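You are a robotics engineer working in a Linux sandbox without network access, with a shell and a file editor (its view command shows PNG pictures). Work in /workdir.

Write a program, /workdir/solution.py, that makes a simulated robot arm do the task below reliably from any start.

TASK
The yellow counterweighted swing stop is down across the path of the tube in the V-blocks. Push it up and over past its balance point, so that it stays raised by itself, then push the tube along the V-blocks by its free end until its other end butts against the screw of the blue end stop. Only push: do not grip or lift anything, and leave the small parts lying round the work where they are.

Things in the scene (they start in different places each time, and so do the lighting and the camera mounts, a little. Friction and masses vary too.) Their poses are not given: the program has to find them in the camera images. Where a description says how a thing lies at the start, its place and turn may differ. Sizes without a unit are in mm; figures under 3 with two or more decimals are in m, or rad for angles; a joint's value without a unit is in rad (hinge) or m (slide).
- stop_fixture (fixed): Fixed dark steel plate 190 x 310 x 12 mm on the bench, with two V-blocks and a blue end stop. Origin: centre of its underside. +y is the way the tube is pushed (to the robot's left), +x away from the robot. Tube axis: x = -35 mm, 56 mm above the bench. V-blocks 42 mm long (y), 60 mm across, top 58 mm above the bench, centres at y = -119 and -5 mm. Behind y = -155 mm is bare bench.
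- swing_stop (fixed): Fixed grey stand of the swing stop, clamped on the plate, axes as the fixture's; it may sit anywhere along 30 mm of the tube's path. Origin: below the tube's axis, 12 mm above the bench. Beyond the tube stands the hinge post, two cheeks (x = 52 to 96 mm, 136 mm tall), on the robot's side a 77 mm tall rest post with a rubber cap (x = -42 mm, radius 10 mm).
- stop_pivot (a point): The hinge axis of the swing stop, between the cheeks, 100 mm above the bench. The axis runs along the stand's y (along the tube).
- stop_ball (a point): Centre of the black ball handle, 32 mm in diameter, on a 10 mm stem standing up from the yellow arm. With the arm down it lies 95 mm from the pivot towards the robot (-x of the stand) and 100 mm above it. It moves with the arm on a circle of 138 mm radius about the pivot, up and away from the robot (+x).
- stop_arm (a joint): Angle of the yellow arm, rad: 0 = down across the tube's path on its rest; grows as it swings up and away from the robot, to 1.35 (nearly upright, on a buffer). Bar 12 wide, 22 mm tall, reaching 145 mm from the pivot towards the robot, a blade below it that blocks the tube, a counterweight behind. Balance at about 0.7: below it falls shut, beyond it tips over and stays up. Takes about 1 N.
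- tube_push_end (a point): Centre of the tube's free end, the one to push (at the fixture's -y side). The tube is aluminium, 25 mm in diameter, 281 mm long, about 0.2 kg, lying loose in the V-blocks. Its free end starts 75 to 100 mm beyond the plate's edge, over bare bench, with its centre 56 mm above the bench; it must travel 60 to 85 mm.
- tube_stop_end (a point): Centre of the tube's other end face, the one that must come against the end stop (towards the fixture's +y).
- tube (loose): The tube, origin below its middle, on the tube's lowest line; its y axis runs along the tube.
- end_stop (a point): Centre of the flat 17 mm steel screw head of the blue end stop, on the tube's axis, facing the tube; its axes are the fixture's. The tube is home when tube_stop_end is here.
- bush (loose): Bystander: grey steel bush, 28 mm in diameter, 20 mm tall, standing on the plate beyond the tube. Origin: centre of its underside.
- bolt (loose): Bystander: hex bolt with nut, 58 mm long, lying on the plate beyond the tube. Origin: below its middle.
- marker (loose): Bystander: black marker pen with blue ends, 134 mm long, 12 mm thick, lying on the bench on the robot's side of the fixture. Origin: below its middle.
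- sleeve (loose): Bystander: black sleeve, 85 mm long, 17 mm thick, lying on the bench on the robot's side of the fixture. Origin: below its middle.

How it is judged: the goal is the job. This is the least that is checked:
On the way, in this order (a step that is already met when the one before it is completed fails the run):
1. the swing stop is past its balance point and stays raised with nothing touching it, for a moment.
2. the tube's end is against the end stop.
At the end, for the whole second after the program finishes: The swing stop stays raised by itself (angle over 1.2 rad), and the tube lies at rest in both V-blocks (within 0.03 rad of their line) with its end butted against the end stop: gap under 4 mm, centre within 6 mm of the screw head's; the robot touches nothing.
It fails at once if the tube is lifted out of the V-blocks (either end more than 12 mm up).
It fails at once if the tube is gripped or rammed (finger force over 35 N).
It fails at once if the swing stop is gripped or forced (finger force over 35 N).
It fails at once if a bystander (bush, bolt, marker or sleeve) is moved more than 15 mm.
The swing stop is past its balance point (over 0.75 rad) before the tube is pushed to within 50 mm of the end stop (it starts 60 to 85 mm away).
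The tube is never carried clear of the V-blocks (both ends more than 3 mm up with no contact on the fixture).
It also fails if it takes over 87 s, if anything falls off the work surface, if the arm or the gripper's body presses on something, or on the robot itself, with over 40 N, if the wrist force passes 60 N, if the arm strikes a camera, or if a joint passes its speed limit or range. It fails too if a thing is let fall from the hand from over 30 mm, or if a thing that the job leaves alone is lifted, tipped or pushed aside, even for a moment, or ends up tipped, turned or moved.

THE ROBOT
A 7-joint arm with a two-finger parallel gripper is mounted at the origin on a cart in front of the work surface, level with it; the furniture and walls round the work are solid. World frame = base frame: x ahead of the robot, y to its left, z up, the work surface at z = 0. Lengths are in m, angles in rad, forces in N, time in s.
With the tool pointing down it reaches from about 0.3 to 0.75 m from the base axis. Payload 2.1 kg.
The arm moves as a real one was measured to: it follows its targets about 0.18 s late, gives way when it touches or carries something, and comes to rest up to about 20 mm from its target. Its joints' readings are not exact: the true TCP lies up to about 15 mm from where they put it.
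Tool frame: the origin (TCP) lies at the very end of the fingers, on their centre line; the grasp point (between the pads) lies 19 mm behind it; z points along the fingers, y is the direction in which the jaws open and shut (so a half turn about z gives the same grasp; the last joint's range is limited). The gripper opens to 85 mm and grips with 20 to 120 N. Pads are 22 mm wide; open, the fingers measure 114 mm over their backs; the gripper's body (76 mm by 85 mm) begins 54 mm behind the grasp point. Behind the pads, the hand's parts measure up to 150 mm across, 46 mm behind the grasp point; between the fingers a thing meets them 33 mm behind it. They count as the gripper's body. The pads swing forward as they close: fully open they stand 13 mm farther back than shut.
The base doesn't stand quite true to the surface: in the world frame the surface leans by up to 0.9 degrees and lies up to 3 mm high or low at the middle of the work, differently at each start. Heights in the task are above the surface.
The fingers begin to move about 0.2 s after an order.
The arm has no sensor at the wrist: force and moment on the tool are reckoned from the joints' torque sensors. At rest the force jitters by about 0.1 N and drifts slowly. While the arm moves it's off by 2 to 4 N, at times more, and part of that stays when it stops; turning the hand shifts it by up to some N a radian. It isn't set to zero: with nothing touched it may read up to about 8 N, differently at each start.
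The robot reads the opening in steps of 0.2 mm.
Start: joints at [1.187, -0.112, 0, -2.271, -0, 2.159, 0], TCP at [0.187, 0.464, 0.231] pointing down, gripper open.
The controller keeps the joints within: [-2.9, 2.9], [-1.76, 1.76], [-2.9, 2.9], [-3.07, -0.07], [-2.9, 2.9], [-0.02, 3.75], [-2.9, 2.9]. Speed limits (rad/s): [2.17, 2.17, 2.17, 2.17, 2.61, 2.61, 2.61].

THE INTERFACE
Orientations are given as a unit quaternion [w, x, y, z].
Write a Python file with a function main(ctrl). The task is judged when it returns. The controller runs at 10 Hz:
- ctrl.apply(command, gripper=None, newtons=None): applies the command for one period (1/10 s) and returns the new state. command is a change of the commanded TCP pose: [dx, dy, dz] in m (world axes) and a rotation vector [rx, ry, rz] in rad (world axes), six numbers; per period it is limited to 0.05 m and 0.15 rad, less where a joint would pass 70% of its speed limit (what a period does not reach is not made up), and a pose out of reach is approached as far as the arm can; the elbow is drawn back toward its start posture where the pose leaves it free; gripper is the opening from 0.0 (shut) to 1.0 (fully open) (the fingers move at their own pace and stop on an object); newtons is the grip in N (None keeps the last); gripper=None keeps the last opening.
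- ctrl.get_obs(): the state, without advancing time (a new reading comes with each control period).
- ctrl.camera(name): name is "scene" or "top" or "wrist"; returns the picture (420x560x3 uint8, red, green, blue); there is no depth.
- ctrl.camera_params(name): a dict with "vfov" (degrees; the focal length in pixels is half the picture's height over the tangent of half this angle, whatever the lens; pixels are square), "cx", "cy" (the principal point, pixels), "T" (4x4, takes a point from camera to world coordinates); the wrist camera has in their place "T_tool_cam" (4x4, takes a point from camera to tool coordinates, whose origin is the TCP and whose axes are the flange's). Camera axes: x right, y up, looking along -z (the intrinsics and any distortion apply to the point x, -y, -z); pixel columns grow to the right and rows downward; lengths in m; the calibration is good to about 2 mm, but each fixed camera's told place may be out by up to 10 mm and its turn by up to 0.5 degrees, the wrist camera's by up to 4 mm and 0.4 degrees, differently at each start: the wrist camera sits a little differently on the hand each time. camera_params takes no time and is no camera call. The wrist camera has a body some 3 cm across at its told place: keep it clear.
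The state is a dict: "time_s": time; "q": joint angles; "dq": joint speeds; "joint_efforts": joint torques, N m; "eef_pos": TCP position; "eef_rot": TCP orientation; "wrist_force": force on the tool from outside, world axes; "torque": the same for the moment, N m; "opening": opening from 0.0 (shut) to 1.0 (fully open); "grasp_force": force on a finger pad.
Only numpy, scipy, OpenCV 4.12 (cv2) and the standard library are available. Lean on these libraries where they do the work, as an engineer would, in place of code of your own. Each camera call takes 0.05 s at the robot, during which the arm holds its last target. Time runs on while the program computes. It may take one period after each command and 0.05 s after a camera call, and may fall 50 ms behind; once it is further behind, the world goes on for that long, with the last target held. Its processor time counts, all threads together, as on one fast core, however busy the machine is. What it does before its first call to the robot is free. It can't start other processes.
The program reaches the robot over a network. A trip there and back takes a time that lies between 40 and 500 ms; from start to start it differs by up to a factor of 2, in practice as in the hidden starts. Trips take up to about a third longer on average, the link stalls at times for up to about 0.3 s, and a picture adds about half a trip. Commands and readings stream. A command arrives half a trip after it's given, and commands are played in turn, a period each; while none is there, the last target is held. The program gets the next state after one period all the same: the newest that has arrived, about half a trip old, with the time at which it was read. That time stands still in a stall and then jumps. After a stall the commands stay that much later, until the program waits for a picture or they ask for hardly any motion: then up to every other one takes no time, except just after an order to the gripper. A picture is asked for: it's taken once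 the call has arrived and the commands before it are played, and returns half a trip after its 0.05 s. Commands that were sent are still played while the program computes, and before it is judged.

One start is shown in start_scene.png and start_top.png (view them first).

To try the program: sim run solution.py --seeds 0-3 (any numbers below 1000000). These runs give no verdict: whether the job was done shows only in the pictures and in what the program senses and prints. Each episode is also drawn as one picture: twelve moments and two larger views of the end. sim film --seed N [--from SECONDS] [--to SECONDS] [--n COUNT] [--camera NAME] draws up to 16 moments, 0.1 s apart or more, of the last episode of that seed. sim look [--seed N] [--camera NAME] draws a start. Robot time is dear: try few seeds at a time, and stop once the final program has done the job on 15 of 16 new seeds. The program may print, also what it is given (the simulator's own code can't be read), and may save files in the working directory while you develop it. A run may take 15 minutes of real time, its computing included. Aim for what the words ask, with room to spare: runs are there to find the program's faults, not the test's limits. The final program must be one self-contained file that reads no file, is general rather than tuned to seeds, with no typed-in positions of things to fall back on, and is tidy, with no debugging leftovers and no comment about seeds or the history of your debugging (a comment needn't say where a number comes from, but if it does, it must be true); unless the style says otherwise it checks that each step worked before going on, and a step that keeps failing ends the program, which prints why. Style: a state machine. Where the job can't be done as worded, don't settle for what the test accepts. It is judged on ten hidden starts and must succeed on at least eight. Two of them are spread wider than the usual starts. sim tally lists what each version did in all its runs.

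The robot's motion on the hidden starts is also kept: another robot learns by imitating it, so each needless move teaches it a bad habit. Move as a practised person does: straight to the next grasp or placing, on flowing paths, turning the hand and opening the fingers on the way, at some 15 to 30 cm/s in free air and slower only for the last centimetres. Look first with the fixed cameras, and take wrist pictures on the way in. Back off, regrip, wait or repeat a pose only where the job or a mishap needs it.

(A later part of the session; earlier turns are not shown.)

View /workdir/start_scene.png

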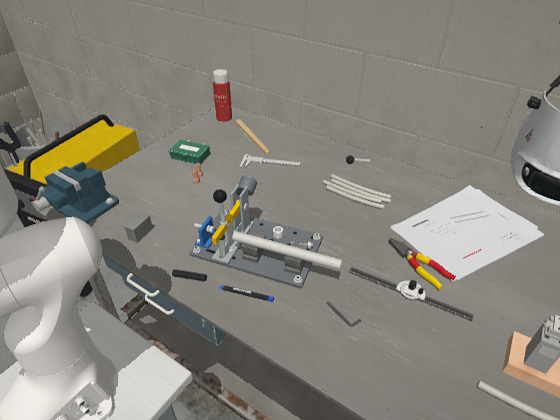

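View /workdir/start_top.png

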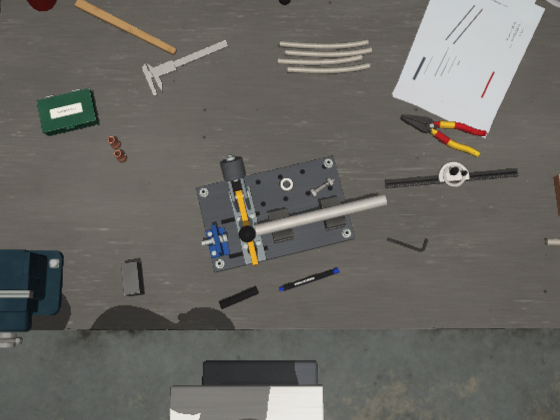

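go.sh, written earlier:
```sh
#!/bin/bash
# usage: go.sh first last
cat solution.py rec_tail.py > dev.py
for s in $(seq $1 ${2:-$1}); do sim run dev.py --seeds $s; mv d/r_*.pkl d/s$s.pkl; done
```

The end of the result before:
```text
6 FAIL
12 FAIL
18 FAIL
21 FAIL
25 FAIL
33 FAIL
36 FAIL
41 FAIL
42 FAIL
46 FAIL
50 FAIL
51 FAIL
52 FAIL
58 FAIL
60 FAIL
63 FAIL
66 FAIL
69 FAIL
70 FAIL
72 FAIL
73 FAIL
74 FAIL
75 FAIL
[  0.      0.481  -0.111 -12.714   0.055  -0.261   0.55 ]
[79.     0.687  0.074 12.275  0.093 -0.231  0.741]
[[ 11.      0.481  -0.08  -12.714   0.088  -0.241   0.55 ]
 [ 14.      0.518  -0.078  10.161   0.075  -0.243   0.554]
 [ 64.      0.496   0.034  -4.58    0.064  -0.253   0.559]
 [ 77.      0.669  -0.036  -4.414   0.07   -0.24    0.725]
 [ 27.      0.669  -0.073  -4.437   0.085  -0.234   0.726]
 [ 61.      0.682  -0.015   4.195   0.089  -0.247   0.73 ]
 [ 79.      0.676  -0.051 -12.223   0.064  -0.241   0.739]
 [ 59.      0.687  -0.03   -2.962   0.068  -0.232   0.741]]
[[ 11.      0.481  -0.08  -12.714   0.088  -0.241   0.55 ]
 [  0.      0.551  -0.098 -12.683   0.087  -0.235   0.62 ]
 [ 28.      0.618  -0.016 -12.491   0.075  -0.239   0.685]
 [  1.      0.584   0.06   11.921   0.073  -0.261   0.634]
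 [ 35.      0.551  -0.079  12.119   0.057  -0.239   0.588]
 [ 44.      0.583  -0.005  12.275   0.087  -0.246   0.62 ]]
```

```bash
cd /workdir; cat > solution.py <<'E'
"""Tip the swing stop over, then slide the tube home, pushing with the edge of the shut fingers.

The top camera finds the fixture. A wrist picture on the way to each push corrects that for the
errors of the camera's mount and of the joint readings. Lengths are in m, angles in rad.
"""
from collections import Counter, deque
from enum import Enum, auto

import cv2
import numpy as np
from scipy.ndimage import maximum_filter, maximum_filter1d, uniform_filter, uniform_filter1d
from scipy.optimize import least_squares
from scipy.spatial.transform import Rotation

cv2.setNumThreads(1)

# The shape of the work, in the fixture's own axes.
TUBE_X, TUBE_Z, TUBE_RADIUS, TUBE_LENGTH = -0.035, 0.056, 0.0125, 0.281
TUBE_HOME_Y = -0.170                    # of the free end, when the other end is on the end stop
TUBE_START_Y = -0.2425                  # of the free end, in the middle of its range
SCREWS = np.array([(x, y, 0.018) for y in (-0.14, 0.14) for x in (-0.08, 0.08)])
PIVOT_X, PIVOT_Z = 0.037, 0.100
BALL_FROM_PIVOT, BALL_RADIUS = (-0.095, 0.100), 0.016
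RAISED_ANGLE = 1.35

# The arm: links as (a, d, alpha), the stiffness of its controller and its joints' friction.
LINKS = [(0, 0.333, 0), (0, 0, -np.pi / 2), (0, 0.316, np.pi / 2), (0.0825, 0, np.pi / 2),
         (-0.0825, 0.384, -np.pi / 2), (0, 0, np.pi / 2), (0.088, 0.2804, np.pi / 2)]
JOINT_STIFFNESS = np.diag([40, 30, 50, 25, 35, 25, 10])
HAND_STIFFNESS = np.diag([400, 400, 400, 15, 15, 15])
JOINT_FRICTION = np.array([0.5, 1.3, 0.3, 1.3, 0.3, 0.5, 0.4])
PAD_HALF_WIDTH = 0.011

PERIOD = 0.1
FAST, NEAR, SWING, SLIDE, CREEP = 0.28, 0.17, 0.12, 0.06, 0.025     # m/s
TURN_RATE = 1.1                                                     # rad/s
SEATED_FORCE, BLOCKED_FORCE = 4.0, 10.0                             # N
MAX_GAP = 0.003
MAX_TRIES = 3


def unit(v):
    return v / np.linalg.norm(v, axis=-1, keepdims=True)


def span(low, high, step):
    return np.arange(low, high + step / 2, step)


def peak(scores):
    return np.unravel_index(np.argmax(scores), scores.shape)


class Frame:
    """A level frame: an origin and a turn about the vertical."""

    def __init__(self, origin, yaw):
        self.origin, self.yaw = np.asarray(origin, float), yaw
        self.axes = Rotation.from_euler("z", yaw).as_matrix()

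    def at(self, x, y, z):
        return self.origin + np.stack(np.broadcast_arrays(x, y, z), axis=-1) @ self.axes.T

    def grid(self, xs, ys, z):
        return self.at(xs[:, None], ys[None, :], z)

    def local(self, point):
        return (point - self.origin) @ self.axes

    def shifted(self, x, y, z):
        return Frame(self.at(x, y, z), self.yaw)


def ball_place(stop_y, angle):
    """The ball's centre in the fixture's axes, with the swing stop at this angle."""
    (x, z), c, s = BALL_FROM_PIVOT, np.cos(angle), np.sin(angle)
    return np.array([PIVOT_X + c * x + s * z, stop_y, PIVOT_Z - s * x + c * z])


# ------------------------------------------------------------------------------------------ vision

class View:
    """One picture with its camera's pose, to be read at points of the world."""

    def __init__(self, rgb, params, pose):
        self.focal = rgb.shape[0] / 2 / np.tan(np.radians(params["vfov"]) / 2)
        self.centre = np.array([params["cx"], params["cy"]])
        self.eye, self.axes = pose[:3, 3], pose[:3, :3]
        self.rgb = rgb.astype(np.float32)
        self.grey = cv2.cvtColor(self.rgb, cv2.COLOR_RGB2GRAY) + 12
        self.light = np.log(self.grey)      # contrasts in it are much the same in light and shade
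        hsv = cv2.cvtColor(rgb, cv2.COLOR_RGB2HSV)
        self.yellow = cv2.inRange(hsv, (16, 165, 60), (36, 255, 255)).astype(np.float32) / 255

    def project(self, points):
        p = (points - self.eye) @ self.axes
        return self.centre + self.focal * p[..., :2] * (1, -1) / -p[..., 2:]

    def read(self, channel, points):
        pixels = self.project(points).astype(np.float32)
        return cv2.remap(channel, pixels, None, cv2.INTER_LINEAR, borderMode=cv2.BORDER_REPLICATE)

    def facing(self, point):
        """Two unit vectors square to the line of sight to a point."""
        sight = unit(point - self.eye)
        across = unit(np.cross(self.axes[:, 1], sight))
        return np.array([across, np.cross(sight, across)])

    def edges(self, points, brighter, reach):
        """Near each point, where the picture brightens most along `brighter`; unclear ones are left out."""
        steps = np.linspace(-reach, reach, 41)
        profile = self.read(self.grey, points[:, None] + steps[:, None] * brighter[..., None, :])
        rise = uniform_filter1d(np.gradient(profile, axis=1), 3, axis=1) / profile.mean(axis=1)[:, None]
        best = rise.argmax(axis=1)
        weight = rise.clip(1e-9) * (np.abs(np.arange(len(steps)) - best[:, None]) <= 3)
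        found = points + brighter * (weight @ steps / weight.sum(axis=1))[:, None]
        return found[(weight.sum(axis=1) > 0.06) & (best > 0) & (best < len(steps) - 1)]

    def match_rings(self, centre, plane, rings, reach, cell):
        """Score a pattern of (inner radius, outer radius, weight) rings all over a square about `centre`."""
        size = max(outer for _, outer, _ in rings)
        radius = np.hypot(*np.meshgrid(span(-size, size, cell), span(-size, size, cell)))
        masks = [((inner <= radius) & (radius < outer), weight) for inner, outer, weight in rings]
        kernel = sum(weight * mask / mask.sum() for mask, weight in masks).astype(np.float32)
        offsets = span(-reach - size, reach + size, cell)
        patch = centre + np.stack(np.meshgrid(offsets, offsets, indexing="ij"), axis=-1) @ plane
        return cv2.matchTemplate(self.read(self.light, patch), kernel, cv2.TM_CCORR)


SCREW_PATTERN = [(0, 0.0035, -0.4), (0.005, 0.009, 1), (0.0115, 0.014, -0.6)]
BALL_PATTERN = [(0, BALL_RADIUS - 0.001, -1), (BALL_RADIUS + 0.001, BALL_RADIUS + 0.005, 1)]


def search_tube(view):
    """Search the view for a bright bar of the tube's size with a yellow bar across its line.
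    Returns the frame of its middle, or None."""
    cell, sight = 0.004, -view.axes[:, 2]
    middle = view.eye + sight * (TUBE_Z - view.eye[2]) / sight[2]
    xs, ys = span(-0.32, 0.32, cell), span(-0.44, 0.44, cell)
    best_score, best = 0.2, None
    for yaw in np.radians(span(-42, 42, 3)):
        frame = Frame(middle, yaw)
        light = view.read(view.light, frame.grid(xs, ys, 0))
        flanks = np.maximum(np.roll(light, 5, axis=0), np.roll(light, -5, axis=0))
        ridge = np.tanh(2 * (uniform_filter1d(light, 5, axis=0) - flanks).clip(0))
        tube = uniform_filter1d(ridge, round(TUBE_LENGTH / cell), axis=1)
        yellow = view.read(view.yellow, frame.grid(xs, ys + 0.18, PIVOT_Z - TUBE_Z))
        bar = maximum_filter1d(uniform_filter(yellow, (35, 3)), 21, axis=1)
        score = tube * (bar / 0.3).clip(0, 1)
        i, j = peak(score)
        if score[i, j] > best_score:
            best_score, best = score[i, j], frame.shifted(xs[i], ys[j], 0)
    return best


def fit_tube_line(view, tube):
    """Turn and shift the frame of the tube's middle onto the line between its two sides, or None."""
    ys = span(-0.12, 0.12, 0.005)
    for reach in (0.008, 0.004):
        across = tube.axes[:, 0]
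        sides = [view.edges(tube.at(s * TUBE_RADIUS, ys, 0), -s * across, reach) - s * TUBE_RADIUS * across
                 for s in (-1, 1)]
        if min(map(len, sides)) < len(ys) / 4:
            return None
        x, y, _ = tube.local(np.vstack(sides)).T
        shift, slope = least_squares(lambda p: (p[0] + p[1] * y - x) / 0.001, (0, 0), loss="soft_l1").x
        tube = Frame(tube.at(shift, 0, 0), tube.yaw - np.arctan(slope))
    return tube


def find_tube_end(view, frame, reach):
    """Where along the frame's y, the tube's axis, the rim of its free end shows."""
    turn = np.radians(span(-50, 50, 10))[:, None]
    ys = span(-reach, reach, 0.0005)
    far_side = 1 if frame.local(view.eye)[1] > 0 else -1
    rims = frame.at(TUBE_RADIUS * np.sin(turn), ys, far_side * TUBE_RADIUS * np.cos(turn))
    change = np.gradient(uniform_filter1d(view.read(view.rgb, rims), 3, axis=1), axis=1)
    strength = np.sqrt(np.linalg.norm(change, axis=2)).mean(axis=0)
    return ys[np.argmax(uniform_filter1d(strength, 3))]


def bar_profile(view, fixture, ys):
    """For each y, the share of the lowered swing arm's length that shows yellow."""
    return view.read(view.yellow, fixture.grid(span(-0.10, -0.01, 0.002), ys, PIVOT_Z)).mean(axis=0)


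def survey(view):
    """The fixture's frame, the y of the swing stop and the y of the tube's free end, or None."""
    tube = search_tube(view)
    tube = tube and fit_tube_line(view, tube)
    if tube is None:
        return None
    end = tube.shifted(0, -TUBE_LENGTH / 2, 0)
    end = end.shifted(0, find_tube_end(view, end, 0.02), 0)
    fixture = end.shifted(-TUBE_X, -TUBE_START_Y, -TUBE_Z)

    reach, cell = 0.032, 0.001
    scores = np.mean([view.match_rings(fixture.at(*screw), fixture.axes.T[:2], SCREW_PATTERN, reach, cell)
                      for screw in SCREWS], axis=0)
    along = scores[np.abs(span(-reach, reach, cell)) < 0.006].max(axis=0)
    fixture = fixture.shifted(0, along.argmax() * cell - reach, 0)

    ys = span(0.03, 0.12, 0.001)
    bar = bar_profile(view, fixture, ys)
    if along.max() < 0.1 or bar.max() < 0.2:
        return None
    return fixture, np.average(ys, weights=bar ** 2), fixture.local(end.origin)[1]


def locate_ball(view, guess):
    """The centre of the black ball from close by, its distance taken from its size, or None."""
    reach, cell, plane = 0.045, 0.001, view.facing(guess)
    scores = view.match_rings(guess, plane, BALL_PATTERN, reach, cell)
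    centre = guess + (np.array(peak(scores)) * cell - reach) @ plane
    turn = np.linspace(0, 2 * np.pi, 72, endpoint=False)
    outward = np.column_stack([np.cos(turn), np.sin(turn)]) @ view.facing(centre)
    for window in (0.005, 0.0025):
        rays = unit(view.edges(centre + BALL_RADIUS * outward, outward, window) - view.eye)
        if len(rays) < len(turn) / 2:
            return None
        fit = least_squares(lambda c: (np.linalg.norm(np.cross(rays, c - view.eye), axis=1) - BALL_RADIUS) / 0.0003,
                            centre, loss="cauchy", x_scale=0.001)
        centre = fit.x
    is_round = np.sum(np.abs(fit.fun) < 2) > len(turn) / 2
    return centre if is_round and np.linalg.norm(centre - guess) < 0.06 else None


def locate_plate(view, guess):
    """The fixture's frame from close by, from the two screws beside the tube's free end, or None."""
    reach, cell, slack = 0.025, 0.0005, 21
    screws, plane = SCREWS[:2], guess.axes.T[:2]
    maps = [view.match_rings(guess.at(*screw), plane, SCREW_PATTERN, reach, cell) for screw in screws]
    agreed = sum(maximum_filter(scores, slack) for scores in maps)
    near = maximum_filter(agreed == agreed.max(), slack)
    if min(scores[near].max() for scores in maps) < 0.2:
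        return None
    shifts = np.array([peak(np.where(near, scores, -np.inf)) for scores in maps]) * cell - reach
    rays = guess.at(*screws.T) + shifts @ plane - view.eye
    first, second = view.eye + rays * np.linalg.norm(screws[1] - screws[0]) / np.linalg.norm(rays[1] - rays[0])
    dx, dy, _ = second - first
    return Frame(first, np.arctan2(dy, dx)).shifted(*-screws[0])


# ------------------------------------------------------------------------------------------ motion

def jacobian(q):
    """How the TCP's position and turn change with the joint angles."""
    rotation, position, axes, points = np.eye(3), np.zeros(3), [], []
    for (a, d, alpha), angle in zip(LINKS, q):
        position = position + a * rotation[:, 0]
        rotation = rotation @ Rotation.from_euler("XZ", (alpha, angle)).as_matrix()
        position = position + d * rotation[:, 2]
        axes.append(rotation[:, 2])
        points.append(position)
    return np.hstack([np.cross(axes, position - np.array(points)), axes]).T


def hand_rotation(pose):
    return Rotation.from_rotvec((pose[3], pose[4], 0)) * Rotation.from_euler("ZX", (pose[5], np.pi))


class Arm:
    """Streams smooth paths to the robot and keeps the hand on them.

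    A pose is (x, y, z, tilt about x, tilt about y, heading of the tool's x); untilted it points down.
    """

    DELAY = 5       # periods from a command to the reading that shows it

    def __init__(self, ctrl):
        self.ctrl = ctrl
        self.obs = ctrl.get_obs()
        heading = self.tool_pose()[:3, 0]
        self.pose = np.r_[self.obs["eef_pos"], 0, 0, np.arctan2(heading[1], heading[0])]
        self.command = self.pose
        self.aims = deque([self.pose[:3]] * (self.DELAY + 2), maxlen=self.DELAY + 2)
        self.offset = np.zeros(3)       # of the hand from where it is aimed
        self.drag = np.zeros(7)         # which way each joint last moved, -1 to 1

    def tool_pose(self):
        pose = np.eye(4)
        pose[:3, :3] = Rotation.from_quat(self.obs["eef_rot"], scalar_first=True).as_matrix()
        pose[:3, 3] = self.obs["eef_pos"]
        return pose

    def look(self, name):
        rgb, params = self.ctrl.camera(name), self.ctrl.camera_params(name)
        self.obs = self.ctrl.get_obs()
        self.aims.extend([self.aims[-1]] * self.DELAY)
        pose = self.tool_pose() @ params["T_tool_cam"] if name == "wrist" else params["T"]
        return View(rgb, params, np.asarray(pose))

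    def friction_lead(self, move):
        """How far the command must run ahead to overcome the joints' friction in this move."""
        jac = jacobian(self.obs["q"])
        self.drag = np.clip(self.drag + np.linalg.pinv(jac) @ move / 0.006, -1, 1)
        stiffness = JOINT_STIFFNESS + jac.T @ HAND_STIFFNESS @ jac
        return jac @ np.linalg.solve(stiffness, JOINT_FRICTION * self.drag)

    def learn_offset(self, pressing):
        """Update the offset across the path. Along it the error is lag, along `pressing` it is contact."""
        velocity = (self.aims[2] - self.aims[0]) / (2 * PERIOD)
        error = self.obs["eef_pos"] - self.aims[1] - self.offset
        if pressing is not None:
            error -= pressing * (error @ pressing)
            velocity_across = velocity - pressing * (velocity @ pressing)
        else:
            velocity_across = velocity
        error -= velocity_across * (error @ velocity_across) / (velocity_across @ velocity_across + 0.01 ** 2)
        gain = 0.35 / (1 + velocity @ velocity / 0.1 ** 2)
        self.offset = np.clip(self.offset + gain * error, -0.025, 0.025)

    def step(self, pose, pressing=None):
        aim = pose - np.r_[self.offset, 0, 0, 0]
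        command = aim + self.friction_lead(pose - self.pose)
        turn = (hand_rotation(command) * hand_rotation(self.command).inv()).as_rotvec()
        self.obs = self.ctrl.apply(np.r_[command[:3] - self.command[:3], turn], gripper=0.0, newtons=20)
        self.pose, self.command = pose, command
        self.aims.append(aim[:3])
        self.learn_offset(pressing)

    def path(self, legs):
        """One pose a period along legs of (pose, speed), with the corners and ends rounded."""
        poses = np.array([self.pose] + [pose for pose, _ in legs])
        moves = np.diff(poses, axis=0)
        durations = np.maximum(np.linalg.norm(moves[:, :3], axis=1) / [speed for _, speed in legs],
                               np.linalg.norm(moves[:, 3:], axis=1) / TURN_RATE)
        times = np.r_[0, np.cumsum(durations)]
        fine = np.arange(-0.2, times[-1] + 0.3, PERIOD / 10)
        track = np.column_stack([np.interp(fine, times, column) for column in poses.T])
        for window in (35, 15):
            track = uniform_filter1d(track, window, axis=0, mode="nearest")
        return track[10::10]

    def follow(self, legs, pressing=None):
        for pose in self.path(legs):
            self.step(pose, pressing)

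    def settle(self):
        """Let the hand, which runs behind its commands, arrive."""
        for _ in range(2):
            self.step(self.pose)


def lean_to_reach(point, upright_reach):
    """How far the fingers should point outward so that the arm is not stretched straight."""
    return float(np.clip(3.5 * (np.hypot(*point[:2]) - upright_reach), 0, 0.4))


# -------------------------------------------------------------------------------------------- task

class State(Enum):
    SURVEY = auto()
    GO_TO_BALL = auto()
    SIGHT_BALL = auto()
    RAISE_STOP = auto()
    CHECK_STOP = auto()
    SIGHT_PLATE = auto()
    PUSH_TUBE = auto()
    CHECK_TUBE = auto()
    DONE = auto()


class StepFailed(Exception):
    """A step did not work; `retry` is the state from which it can be tried again."""

    def __init__(self, reason, retry):
        super().__init__(reason)
        self.retry = retry


class Job:
    """The states: each method named after one does its work and returns the next."""

    def __init__(self, ctrl):
        self.arm = Arm(ctrl)
        self.seen_fixture = None        # where the top camera puts it
        self.fixture = None             # where the joint readings put it
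        self.stop_y = self.end_y = None
        self.ball_lean = self.tube_lean = 0.0
        self.seated = False

    def hand_pose(self, point, turn, lean):
        return np.r_[self.fixture.at(*point), -lean * self.fixture.axes[:2, 1], self.fixture.yaw + turn]

    def ball_pose(self, point):
        return self.hand_pose(point, 0, self.ball_lean)

    def tube_pose(self, y, z):
        return self.hand_pose((TUBE_X, y, z), -np.pi / 2, self.tube_lean)

    def survey(self):
        found = survey(self.arm.look("top"))
        if found is None:
            raise StepFailed("the top camera does not show the fixture", State.SURVEY)
        self.seen_fixture, self.stop_y, self.end_y = found
        self.fixture = self.seen_fixture
        self.ball_lean = lean_to_reach(self.fixture.at(*ball_place(self.stop_y, 0.9)), 0.66)
        self.tube_lean = lean_to_reach(self.fixture.at(TUBE_X, self.end_y - 0.045, 0), 0.72)
        return State.GO_TO_BALL

    def go_to_ball(self):
        lookout = ball_place(self.stop_y, 0) + (-0.03, 0.07, 0.09)
        legs = [(self.ball_pose(lookout), FAST)]
        if self.fixture.local(self.arm.pose[:3])[1] < self.stop_y:     # the way leads over the swing stop
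            legs.insert(0, (self.ball_pose(lookout - (0, 0.18, 0)), FAST))
        self.arm.follow(legs)
        self.arm.settle()
        return State.SIGHT_BALL

    def sight_ball(self):
        guess = self.fixture.at(*ball_place(self.stop_y, 0))
        centre = locate_ball(self.arm.look("wrist"), guess)
        if centre is None:
            raise StepFailed("the wrist camera does not show the ball", State.SIGHT_BALL)
        self.fixture = Frame(self.fixture.origin + centre - guess, self.fixture.yaw)
        return State.RAISE_STOP

    def raise_stop(self):
        """Come up behind the ball, take it over the top of its arc, and go on to the tube's free end."""
        c, s = np.cos(self.ball_lean), np.sin(self.ball_lean)

        def behind_ball(angle, aside=(0, 0, 0)):
            # The fingers climb a little faster than the ball, so that their friction helps to raise it.
            overlap = 0.021 - 0.008 * angle
            tip = overlap * np.array([s, 0, -c]) - (BALL_RADIUS + PAD_HALF_WIDTH) * np.array([c, 0, s])
            return self.ball_pose(ball_place(self.stop_y, angle) + tip + aside)

        self.arm.follow([(behind_ball(0, (-0.028, 0.008, 0.03)), FAST),
                         (behind_ball(0, (-0.024, 0, -0.016)), NEAR),
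                         *[(behind_ball(angle), SWING) for angle in span(0, 1, 0.1)],
                         (behind_ball(1, (0.012, -0.01, 0.04)), NEAR),
                         (behind_ball(1, (0, -0.06, 0.045)), FAST),
                         (self.tube_pose(TUBE_HOME_Y - 0.042, 0.14), FAST)])
        return State.CHECK_STOP

    def check_stop(self):
        view = self.arm.look("top")
        ball = self.seen_fixture.at(*ball_place(self.stop_y, RAISED_ANGLE))
        print("bar", bar_profile(view, self.seen_fixture, np.array([self.stop_y]))[0], view.match_rings(ball, view.facing(ball), BALL_PATTERN, 0.01, 0.001).max())  # DEV
        if bar_profile(view, self.seen_fixture, np.array([self.stop_y]))[0] > 0.3:
            raise StepFailed("the swing stop is still down", State.GO_TO_BALL)
        if view.match_rings(ball, view.facing(ball), BALL_PATTERN, 0.01, 0.001).max() < 0.35:
            raise StepFailed("the ball is not where the raised swing stop holds it", State.CHECK_STOP)
        return State.SIGHT_PLATE

    def sight_plate(self):
        fixture = locate_plate(self.arm.look("wrist"), self.fixture)
        if fixture is None:
            raise StepFailed("the wrist camera does not show the plate's screws", State.SIGHT_PLATE)
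        self.fixture = fixture
        return State.PUSH_TUBE

    def push_tube(self):
        """Slide the tube level along its axis until the end stop pushes back, then draw clear."""
        arm, axis, height = self.arm, self.fixture.axes[:, 1], TUBE_Z - 0.012
        touch, home = self.end_y - PAD_HALF_WIDTH, TUBE_HOME_Y - PAD_HALF_WIDTH
        forces, self.seated = [], False
        for pose in arm.path([(self.tube_pose(touch - 0.028, 0.09), FAST),
                              (self.tube_pose(touch - 0.035, height), NEAR),
                              (self.tube_pose(home - 0.004, height), SLIDE),
                              (self.tube_pose(home + 0.03, height), CREEP)]):
            arm.step(pose, axis)
            _, y, z = self.fixture.local(arm.obs["eef_pos"])
            if z < TUBE_Z:
                forces.append(-arm.obs["wrist_force"] @ axis)
                resistance = np.mean(forces[-2:]) - np.median(forces)
                self.seated = y > home - 0.008 and resistance > SEATED_FORCE
                if self.seated or resistance > BLOCKED_FORCE:
                    break
        print("stopped", y - home, self.seated)  # DEV
        arm.follow([(self.tube_pose(y - 0.022, height), NEAR), (self.tube_pose(y - 0.034, 0.125), NEAR)], axis)
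        arm.settle()
        return State.CHECK_TUBE

    def check_tube(self):
        if not self.seated:
            raise StepFailed("the fingers did not feel the end stop", State.PUSH_TUBE)
        view = self.arm.look("wrist")
        fixture = locate_plate(view, self.fixture)
        if fixture is None:
            raise StepFailed("the wrist camera does not show the plate's screws", State.CHECK_TUBE)
        gap = -find_tube_end(view, fixture.shifted(TUBE_X, TUBE_HOME_Y, TUBE_Z), 0.01)
        print("gap", gap)  # DEV
        if gap > MAX_GAP:
            raise StepFailed(f"the tube is {gap * 1000:.0f} mm short of the end stop", State.PUSH_TUBE)
        return State.DONE


def main(ctrl):
    job, state, failures = Job(ctrl), State.SURVEY, Counter()
    while state is not State.DONE:
        try:
            state = getattr(job, state.name.lower())()
        except StepFailed as failure:
            failures[state] += 1
            if failures[state] >= MAX_TRIES:
                print(f"Giving up in {state.name}: {failure}.")
                return
            print(f"{state.name}: {failure}; trying again.")
            state = failure.retry
    print("Done: the swing stop is raised and the tube is against the end stop.")
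E
python3 - <<'E'
s=open('t_reg.py').read()
s=s.replace("Ts[s]=T\n","""
    i=inl[:,0]
    def mk(x):
        T=p['T'].copy();T[:3,:3]=Rotation.from_rotvec(x[:3]).as_matrix()@T[:3,:3];T[:3,3]+=x[3:];return T
    def res(x):
        T=mk(x);v0.eye,v0.axes=T[:3,3],T[:3,:3];return np.r_[(v0.project(X[i])-w[i]).ravel(),x[3:]/.01]
    T=mk(least_squares(res,np.zeros(6),loss='soft_l1').x);v0.eye,v0.axes=p['T'][:3,3],p['T'][:3,:3];Ts[s]=T
""")
open('t_reg.py','w').write(s)
E
python3 t_reg.py
cat > t_w.py <<'E'
import pickle,time,numpy as np
from solution import *
import kin
np.set_printoptions(precision=1,suppress=True)
q=np.array([.3,.2,-.2,-2,.1,2.2,.5]);t=np.eye(4);t[2,3]=.2804;print(np.abs(jacobian(q)-kin.fk(q,t)[1]).max())
def V(p):
    a=Arm.__new__(Arm);a.obs=p['obs'];return View(p['im'],p['p'],a.tool_pose()@p['p']['T_tool_cam'] if p['name']=='wrist' else p['p']['T'])
log,pics=pickle.load(open('d/s0.pkl','rb'))
p=pics[1];F=Frame(*p['fix']);g=F.at(*ball_place(p['stop_y'],0));print('ball',(locate_ball(V(p),g)-g)*1e3)
p=pics[4];F=Frame(*p['fix']);t=time.time();G=locate_plate(V(p),F);print(time.time()-t,F.local(G.at(TUBE_X,TUBE_HOME_Y,TUBE_Z))*1e3,np.degrees(G.yaw-F.yaw),find_tube_end(V(p),G.shifted(TUBE_X,TUBE_HOME_Y,TUBE_Z),.01))
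for p in (pics[0],pics[5]):
    v=V(p);S=Frame(*pics[5]['seen']);sy=pics[5]['stop_y'];b=S.at(*ball_place(sy,1.35));m=v.match_rings(b,v.facing(b),BALL_PATTERN,.01,.001);print(bar_profile(v,S,np.array([sy])),m.max(),peak(m))
E
python3 t_w.py
```

```text
[  0.      0.484  -0.112 -13.028   0.06   -0.258   0.548]
[79.     0.688  0.091 13.57   0.091 -0.231  0.742]
[[ 58.      0.497   0.055  11.979   0.083  -0.252   0.548]
 [ 11.      0.484  -0.083 -12.229   0.089  -0.243   0.551]
 [ 34.      0.502   0.015   4.48    0.083  -0.233   0.555]
 [ 18.      0.652   0.015 -10.941   0.078  -0.254   0.721]
 [ 77.      0.666  -0.039  -4.218   0.07   -0.234   0.722]
 [ 27.      0.669  -0.073  -4.327   0.084  -0.233   0.725]
 [ 79.      0.676  -0.049 -12.103   0.065  -0.241   0.738]
 [ 59.      0.688  -0.034  -2.995   0.065  -0.233   0.742]]
[[ 52.      0.534  -0.021 -13.028   0.089  -0.234   0.605]
 [  0.      0.551  -0.098 -12.694   0.086  -0.235   0.619]
 [ 28.      0.612  -0.015 -12.402   0.071  -0.237   0.678]
 [ 50.      0.616  -0.002  13.017   0.079  -0.251   0.653]
 [ 73.      0.546  -0.03   13.29    0.06   -0.238   0.582]
 [ 60.      0.549   0.067  13.57    0.077  -0.249   0.6  ]]
2.220446049250313e-16
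ball [ 0.1 -6.1 12.8]
0.006993293762207031 [ -34.7 -173.1   60.8] 1.2300884477573633 0.0005000000000000091
[0.7] 0.027853224 (np.int64(10), np.int64(3))
[0.] 1.2767988 (np.int64(9), np.int64(9))
```

```bash
cd /workdir; cat >> t_w.py <<'E'
p=pics[4];v=V(p);G=locate_plate(v,Frame(*p['fix']));Z=3
im=cv2.resize(p['im'][:200,150:560,::-1],None,fx=4,fy=4,interpolation=cv2.INTER_CUBIC);im=(255*(im/255.)**.7).astype('uint8')
P=lambda q:tuple(np.round((v.project(G.at(*q))-(150,0)+.5)*4-.5).astype(int))
for s in SCREWS[:2]: cv2.circle(im,P(s),3,(0,0,255),-1)
for a,b in [((-.095,-.155,.012),(.095,-.155,.012)),((-.095,-.155,.012),(-.095,-.1,.012)),((.095,-.155,.012),(.095,-.1,.012)),((-.0475,-.17,.056),(-.0475,-.1,.056)),((-.0225,-.17,.056),(-.0225,-.1,.056)),((-.065,-.14,.058),(-.005,-.14,.058)),((-.065,-.14,.058),(-.065,-.1,.058)),((-.005,-.14,.058),(-.005,-.1,.058))]: cv2.line(im,P(a),P(b),(0,255,0),1)
cv2.imwrite('m.png',im)
E
python3 t_w.py >/dev/null
```

View /workdir/m.png

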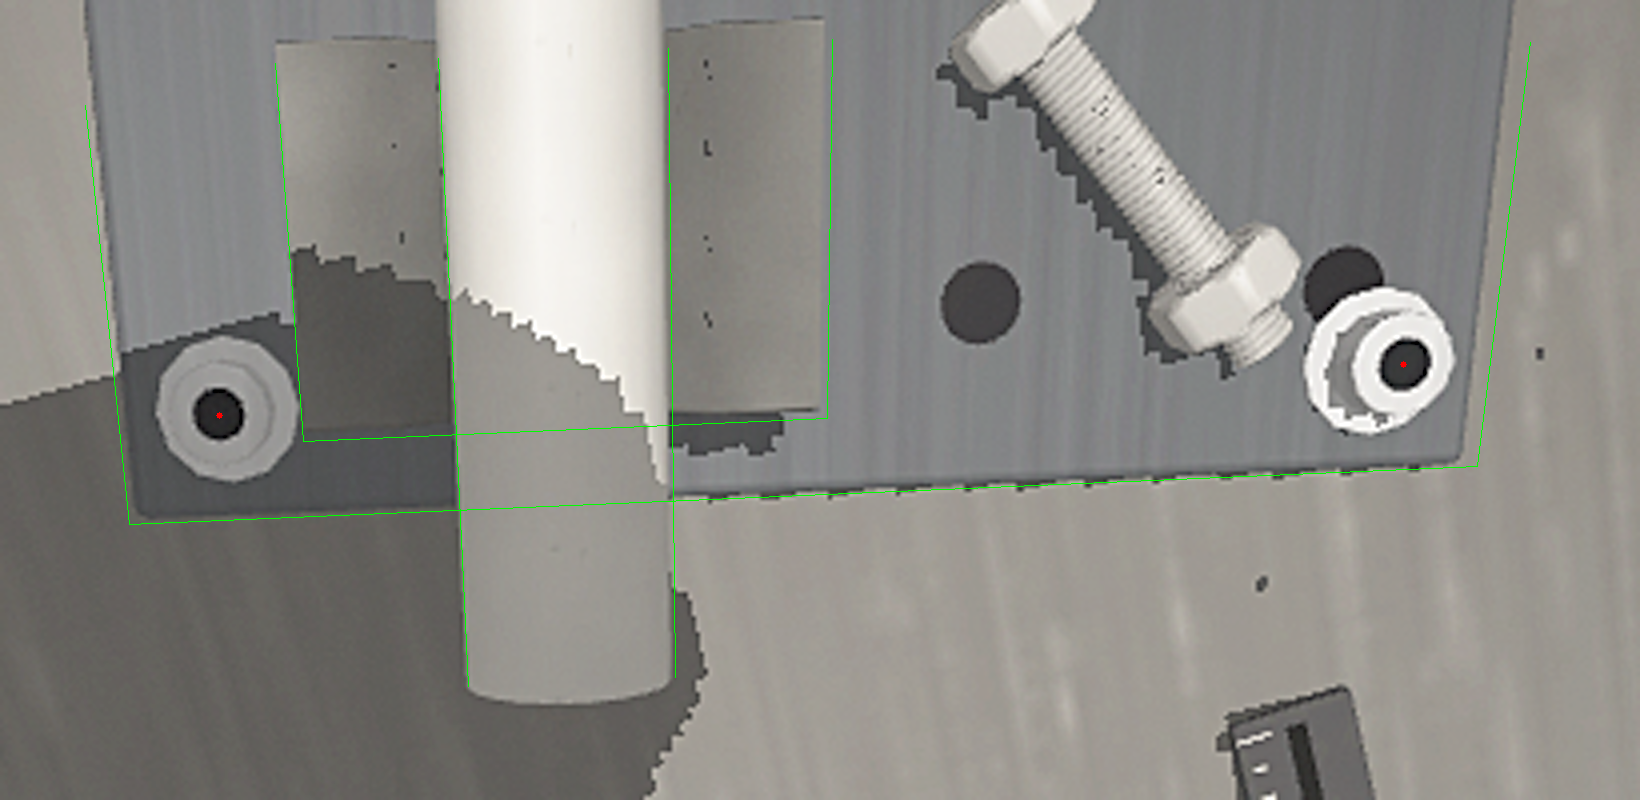

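```bash
cd /workdir; sed -i 's/(x, y, 0.018)/(x, y, 0.022)/; s/(0.005, 0.009, 1), (0.0115, 0.014, -0.6)/(0.0042, 0.0085, 1), (0.0115, 0.014, -0.6)/' solution.py; python3 t_w.py; cp m.png m0.png
cat > summ.py <<'E'
import pickle,sys,numpy as np,cv2
from solution import *
np.set_printoptions(precision=1,suppress=True,linewidth=200)
rows=[]
for s in sys.argv[1:]:
    log,pics=pickle.load(open(f'd/s{s}.pkl','rb'))
    F=Frame(*log[-1][4:6]);P=np.array([F.local(l[1]['eef_pos']) for l in log])*1e3;ey=pics[-1]['end_y']*1e3;sy=pics[-1]['stop_y']
    m=(P[:,2]<56)&(P[:,1]>ey-13);m[np.argmax(np.where(m,P[:,1],-1e9))+1:]=False
    S=Frame(*pics[-1]['seen']);k=pics[2]['k'];F1=Frame(*log[k-1][4:6]);Q=np.array([F1.local(l[1]['eef_pos']) for l in log[:k]])*1e3
    b=(Q[:,0]>-90)&(Q[:,0]<10)&(Q[:,2]<235)&(Q[:,1]>30)
    c=np.argmax(m);q=np.array([l[1]['q'] for l in log])
    e=np.array([TUBE_X,TUBE_HOME_Y,TUBE_Z]);bp=ball_place(sy,0)
    print(s,'fix',np.round(S.origin[:2]*1e3),'%.0f'%np.degrees(S.yaw),'| ballcorr',(F1.at(*bp)-S.at(*bp))*1e3,'platecorr',(F.at(*e)-F1.at(*e))*1e3,'%.1f'%np.degrees(F.yaw-S.yaw),'| ball dy %.1f..%.1f'%((Q[b,1]-sy*1e3).min(),(Q[b,1]-sy*1e3).max()),'| slide dx %.1f..%.1f z first %.1f min %.1f max %.1f'%((P[m,0]+35).min(),(P[m,0]+35).max(),P[c,2],P[m,2].min(),P[m,2].max()),'| q4max %.2f T %.1f'%(q[:,3].max(),pics[-3]['obs']['time_s']))
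    rows.append(np.hstack([cv2.resize(pics[i]['im'][:,:,::-1],(400,300),interpolation=cv2.INTER_AREA) for i in (1,2,3,-3)]+[cv2.resize(pics[-2]['im'][90:300,120:400,::-1],(400,300))]))
cv2.imwrite('m.png',np.vstack(rows))
E
./go.sh 0; ./go.sh 59; ./go.sh 58; python3 show.py 0 | sed -n '66,140p'; python3 summ.py 0 59 58
```

View /workdir/m.png

```text
2.220446049250313e-16
ball [ 0.1 -6.1 12.8]
0.008596420288085938 [ -34.7 -172.9   56.9] 1.2492426786972666 -0.0004999999999999918
[0.7] 0.027853224 (np.int64(10), np.int64(3))
[0.] 1.2767988 (np.int64(9), np.int64(9))
seed 0: ran (15.86 s, 0.17 s of it while the program computed)
  peaks (forces smoothed over 0.04 s; joint_speed as a share of its limit): {'wrist_N': 10.1, 'joint_speed': 0.31}
  printed:
    bar 0.0 1.2770407
    stopped 0.0038148043573653367 True
    gap 0.0009999999999999922
    Done: the swing stop is raised and the tube is against the end stop.
seed 0 drawn, picture: /workdir/pics/film_5_0.png
1 run
seed 59: ran (17.15 s, 0.15 s of it while the program computed)
  peaks (forces smoothed over 0.04 s; joint_speed as a share of its limit): {'wrist_N': 9.77, 'joint_speed': 0.32}
  printed:
    bar 0.0 0.89099175
    stopped 0.0010183999153134116 True
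    gap -0.0005000000000000091
    Done: the swing stop is raised and the tube is against the end stop.
seed 59 drawn, picture: /workdir/pics/film_6_59.png
1 run
seed 58: ran (16.37 s, 0.22 s of it while the program computed)
  peaks (forces smoothed over 0.04 s; joint_speed as a share of its limit): {'wrist_N': 8.88, 'joint_speed': 0.3}
  printed:
    bar 0.0 0.8191604
    stopped -0.000665447689549653 True
    gap 0.0004999999999999918
    Done: the swing stop is raised and the tube is against the end stop.
seed 58 drawn, picture: /workdir/pics/film_7_58.png
1 run
63 7.24 ref [ -24.  -178.2  157.9] tcp [  -7.8 -120.9  185.8] off [ 1.1 -4.  -2.2] F [ 7.9 -9.5 -4.9] tilt [-0.1 -0.2] yaw -55.2
64 7.35 ref [ -28.9 -193.2  149.9] tcp [ -15.3 -139.2  177.4] off [ 1.  -3.9 -2.2] F [  6.4 -10.4  -3. ] tilt [-0.1 -0.3] yaw -61.9
65 7.42 ref [ -32.4 -204.1  144.2] tcp [ -20.1 -150.2  172.6] off [ 0.7 -3.9 -2.2] F [  4.5 -12.1  -3.7] tilt [-0.  -0.3] yaw -66.1
66 7.54 ref [ -34.4 -210.1  141. ] tcp [ -29.1 -170.1  164.2] off [ 0.4 -3.8 -2.1] F [  3.5 -10.7  -4.1] tilt [ 0.1 -0.2] yaw -73.8
67 7.62 ref [ -35.  -211.9  140. ] tcp [ -34.3 -182.6  158.4] off [-0.  -3.8 -1.9] F [  3.5 -11.2  -4.3] tilt [ 0.1 -0.1] yaw -78.7
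  pic top 8.06
  pic wrist 8.45
68 8.56 ref [ -34.4 -206.1  144.8] tcp [ -41.4 -202.   140.2] off [-0.7 -3.7 -1.7] F [  1.7 -12.6  -1.8] tilt [-0.5 -0.3] yaw -90.9
69 8.64 ref [ -34.4 -208.5  142.9] tcp [ -41.4 -202.   140.2] off [-3.  -3.7 -3.4] F [  1.5 -12.9  -2.1] tilt [-0.5 -0.3] yaw -90.9
70 8.73 ref [ -34.5 -216.2  136.6] tcp [ -41.4 -202.1  140.2] off [-4.4 -3.7 -4.5] F [  1.8 -12.8  -2.1] tilt [-0.5 -0.3] yaw -90.9
71 8.85 ref [ -34.6 -230.1  125.3] tcp [ -41.4 -202.3  140.1] off [-5.4 -3.7 -5.2] F [  1.7 -12.3  -2. ] tilt [-0.5 -0.3] yaw -90.9
72 8.96 ref [ -34.8 -248.   109.5] tcp [ -41.4 -204.3  139.3] off [-6.  -3.7 -5.7] F [  0.9 -12.9  -2.5] tilt [-0.5 -0.2] yaw -91.1
73 9.03 ref [ -34.9 -263.4   92.2] tcp [ -40.5 -208.2  138. ] off [-6.5 -3.7 -6.1] F [  0.7 -12.4  -3.5] tilt [-0.6 -0.3] yaw -91.0
74 9.14 ref [ -35.  -273.2   75.2] tcp [ -37.5 -221.2  131.8] off [-6.6 -3.7 -6.1] F [  3.1 -10.6  -2.5] tilt [-0.6 -0.2] yaw -90.8
75 9.25 ref [ -35.  -277.    60.5] tcp [ -35.5 -239.3  119.1] off [-6.6 -3.7 -6.1] F [  2.7 -12.1  -1.8] tilt [-0.6 -0.2] yaw -90.5
76 9.36 ref [ -35.  -276.2   50.5] tcp [ -35.4 -257.8  100.5] off [-6.5 -3.7 -6.1] F [  3.2 -11.1  -3.5] tilt [-0.8 -0.3] yaw -90.3
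77 9.43 ref [ -35.  -272.9   45.3] tcp [ -35.8 -267.7   86.1] off [-6.5 -3.7 -6.1] F [  1.2 -13.   -2.9] tilt [-0.9 -0.3] yaw -90.3
78 9.53 ref [ -35.  -267.5   44. ] tcp [ -37.  -274.4   68.8] off [-6.6 -3.7 -6.1] F [  2.  -13.1  -3.5] tilt [-0.9 -0.4] yaw -90.2
79 9.65 ref [ -35.  -261.5   44. ] tcp [ -36.9 -275.7   51. ] off [-6.7 -3.7 -6.1] F [  1.5 -14.9  -3.4] tilt [-0.9 -0.5] yaw -90.1
80 9.75 ref [ -35.  -255.5   44. ] tcp [ -35.1 -272.5   43.6] off [-7.  -3.7 -6.1] F [  2.2 -13.8  -4.2] tilt [-0.9 -0.5] yaw -89.8
81 9.86 ref [ -35.  -249.5   44. ] tcp [ -32.5 -267.2   41.8] off [-6.9 -3.7 -6.2] F [  1.6 -12.4  -2.8] tilt [-0.7 -0.4] yaw -89.6
82 9.94 ref [ -35.  -243.5   44. ] tcp [ -30.5 -262.5   42.3] off [-6.1 -3.7 -6.3] F [  2.6 -13.5  -3.3] tilt [-0.4 -0.3] yaw -89.7
83 10.05 ref [ -35.  -237.5   44. ] tcp [ -29.4 -255.1   44.3] off [-5.1 -3.7 -6.5] F [  1.5 -11.3  -3.2] tilt [-0.1 -0.1] yaw -89.8
84 10.13 ref [ -35.  -231.5   44. ] tcp [ -28.9 -249.1   46. ] off [-4.  -3.7 -6.4] F [  4.1 -11.9  -3.4] tilt [0.  0.1] yaw -89.9
85 10.25 ref [ -35.  -225.5   44. ] tcp [ -28.7 -241.2   47.5] off [-3.2 -3.7 -5.8] F [  2.5 -13.1  -3.2] tilt [0.1 0.1] yaw -89.9
86 10.35 ref [ -35.  -219.5   44. ] tcp [ -28.9 -235.6   48. ] off [-2.5 -3.7 -5. ] F [  2.3 -14.2  -3. ] tilt [0.1 0.1] yaw -89.9
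87 10.46 ref [ -35.  -213.5   44. ] tcp [ -29.3 -229.9   48. ] off [-2.2 -3.7 -4.2] F [  3.2 -12.5  -4.5] tilt [ 0.2 -0. ] yaw -89.9
88 10.56 ref [ -35.  -207.5   44. ] tcp [ -30.  -224.3   47.8] off [-1.9 -3.7 -3.7] F [  2.6 -13.3  -3.2] tilt [ 0.2 -0. ] yaw -89.9
89 10.65 ref [ -35.  -201.5   44. ] tcp [ -30.8 -219.    47.6] off [-1.6 -3.7 -3.4] F [  3.7 -14.   -3. ] tilt [ 0.2 -0. ] yaw -89.9
90 10.73 ref [ -35.  -195.6   44. ] tcp [ -31.5 -214.    47.2] off [-1.4 -3.7 -3.4] F [  2.  -13.6  -3.3] tilt [ 0.2 -0. ] yaw -89.9
91 10.85 ref [ -35.  -190.1   44. ] tcp [ -32.3 -207.    46.6] off [-1.1 -3.7 -3.3] F [  2.2 -12.8  -2.4] tilt [ 0.2 -0. ] yaw -89.9
92 10.96 ref [ -35.  -185.6   44. ] tcp [ -33.  -200.4   46.1] off [-0.9 -3.7 -3.2] F [  3.3 -13.1  -4.2] tilt [ 0.2 -0. ] yaw -89.9
93 11.04 ref [ -35.  -182.1   44. ] tcp [ -33.3 -195.5   45.8] off [-0.8 -3.7 -3. ] F [  2.6 -14.2  -3. ] tilt [ 0.2 -0. ] yaw -89.9
94 11.15 ref [ -35.  -179.4   44. ] tcp [ -33.7 -189.1   45.5] off [-0.7 -3.7 -2.8] F [  2.1 -13.9  -4. ] tilt [0.2 0. ] yaw -89.9
95 11.25 ref [ -35.  -176.9   44. ] tcp [ -34.1 -183.8   45.4] off [-0.6 -3.7 -2.6] F [  1.7 -14.   -3.5] tilt [0.2 0. ] yaw -89.9
96 11.36 ref [ -35.  -174.4   44. ] tcp [ -34.5 -179.    45.3] off [-0.6 -3.7 -2.4] F [  1.5 -13.2  -4.1] tilt [0.2 0.1] yaw -89.9
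97 11.46 ref [ -35.  -171.9   44. ] tcp [ -34.8 -177.4   45.3] off [-0.6 -3.7 -2.3] F [  4.2 -16.1  -4.2] tilt [ 0.2 -0.1] yaw -89.9
98 11.56 ref [ -35.  -169.4   44. ] tcp [ -34.8 -177.3   45.3] off [-0.6 -3.7 -2.2] F [  3.  -15.6  -3.8] tilt [ 0.4 -0.2] yaw -90.0
99 11.64 ref [ -35.  -166.9   44. ] tcp [ -34.7 -177.3   45.4] off [-0.6 -3.7 -2. ] F [  2.5 -16.6  -3.4] tilt [ 0.4 -0.3] yaw -90.0
100 11.72 ref [ -35.  -164.4   44. ] tcp [ -34.7 -177.2   45.4] off [-0.5 -3.7 -1.9] F [  3.6 -17.4  -3.7] tilt [ 0.5 -0.5] yaw -90.0
101 11.83 ref [ -35.  -161.9   44. ] tcp [ -34.7 -177.2   45.5] off [-0.5 -3.7 -1.6] F [  3.7 -18.7  -4.2] tilt [ 0.5 -0.6] yaw -90.1
102 11.96 ref [ -35.  -159.4   44. ] tcp [ -34.7 -177.1   45.5] off [-0.4 -3.7 -1.4] F [  4.4 -19.8  -4.3] tilt [ 0.6 -0.8] yaw -90.1
103 12.04 ref [ -35.  -161.2   44. ] tcp [ -34.7 -177.1   45.5] off [-0.4 -3.7 -1.2] F [  4.  -21.3  -4.4] tilt [ 0.6 -0.9] yaw -90.2
104 12.16 ref [ -35.  -167.3   44. ] tcp [ -34.6 -177.1   45.5] off [-0.4 -3.7 -1.1] F [  3.9 -22.2  -4.1] tilt [ 0.7 -1. ] yaw -90.2
105 12.25 ref [ -35.  -177.5   44.8] tcp [ -34.7 -177.1   45.5] off [-0.3 -3.7 -0.9] F [  3.5 -22.3  -3.9] tilt [ 0.7 -1.1] yaw -90.2
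106 12.36 ref [ -35.  -189.    49.2] tcp [ -34.7 -177.2   45.5] off [-0.3 -3.7 -0.7] F [  3.5 -20.4  -3.5] tilt [ 0.7 -1.1] yaw -90.2
107 12.43 ref [ -35.  -198.    58.4] tcp [ -34.7 -177.4   45.5] off [-0.2 -3.7 -0.5] F [  3.1 -17.1  -4. ] tilt [ 0.8 -1.1] yaw -90.3
108 12.55 ref [ -35.  -203.    72.2] tcp [ -35.1 -177.7   45.5] off [-0.2 -3.7 -0.3] F [  3.3 -11.8  -3.2] tilt [ 0.4 -0.8] yaw -90.3
109 12.65 ref [ -35.  -205.8   88.7] tcp [ -36.2 -180.3   46.1] off [-0.2 -3.7 -0.2] F [  3.1 -10.9  -4.5] tilt [-0.3 -0.5] yaw -90.1
110 12.76 ref [ -35.  -208.1  104.2] tcp [ -36.1 -188.7   51. ] off [-0.4 -3.7 -0.2] F [  2.6 -10.5  -3.9] tilt [-0.5 -0.3] yaw -90.1
111 12.85 ref [ -35.  -209.8  115.8] tcp [ -35.6 -196.6   59.1] off [-0.6 -3.7 -0.2] F [  1.7 -12.5  -3.9] tilt [-0.6 -0.2] yaw -90.2
112 12.96 ref [ -35.  -210.8  122.6] tcp [ -34.6 -203.    73.8] off [-0.6 -3.7 -0.2] F [  2.6 -13.1  -4.2] tilt [-0.6 -0.1] yaw -90.3
113 13.04 ref [ -35.  -211.2  124.8] tcp [ -33.6 -205.2   87.6] off [-0.5 -3.7 -0.2] F [  3.  -12.8  -4. ] tilt [-0.5  0. ] yaw -90.3
114 13.13 ref [ -35.  -211.2  125. ] tcp [ -32.6 -206.   102.7] off [-0.4 -3.7 -0.2] F [  2.2 -13.1  -3.6] tilt [-0.4  0.1] yaw -90.3
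115 13.26 ref [ -35.  -211.2  125. ] tcp [ -32.2 -206.3  118.7] off [-0.1 -3.5 -0.2] F [  1.7 -13.4  -4.1] tilt [-0.1  0.2] yaw -90.3
0 fix [551. -98.] -13 | ballcorr [-0.1 -6.7 13.5] platecorr [-2.7 -5.4 -4.8] 1.3 | ball dy -0.9..-0.3 | slide dx 0.2..6.3 z first 47.5 min 45.3 max 48.0 | q4max -1.79 T 13.7
59 fix [677. -42.] -2 | ballcorr [7.3 4.9 9.4] platecorr [-2.4 -4.1  0.8] 0.4 | ball dy -0.3..0.2 | slide dx 0.8..5.8 z first 45.6 min 45.5 max 46.4 | q4max -1.52 T 14.6
58 fix [493.  48.] 13 | ballcorr [ 4.4 -0.6  8.8] platecorr [-5.3 -0.1 -6.5] 0.6 | ball dy -1.0..0.4 | slide dx -0.4..7.3 z first 47.6 min 45.0 max 48.1 | q4max -2.06 T 13.8
```

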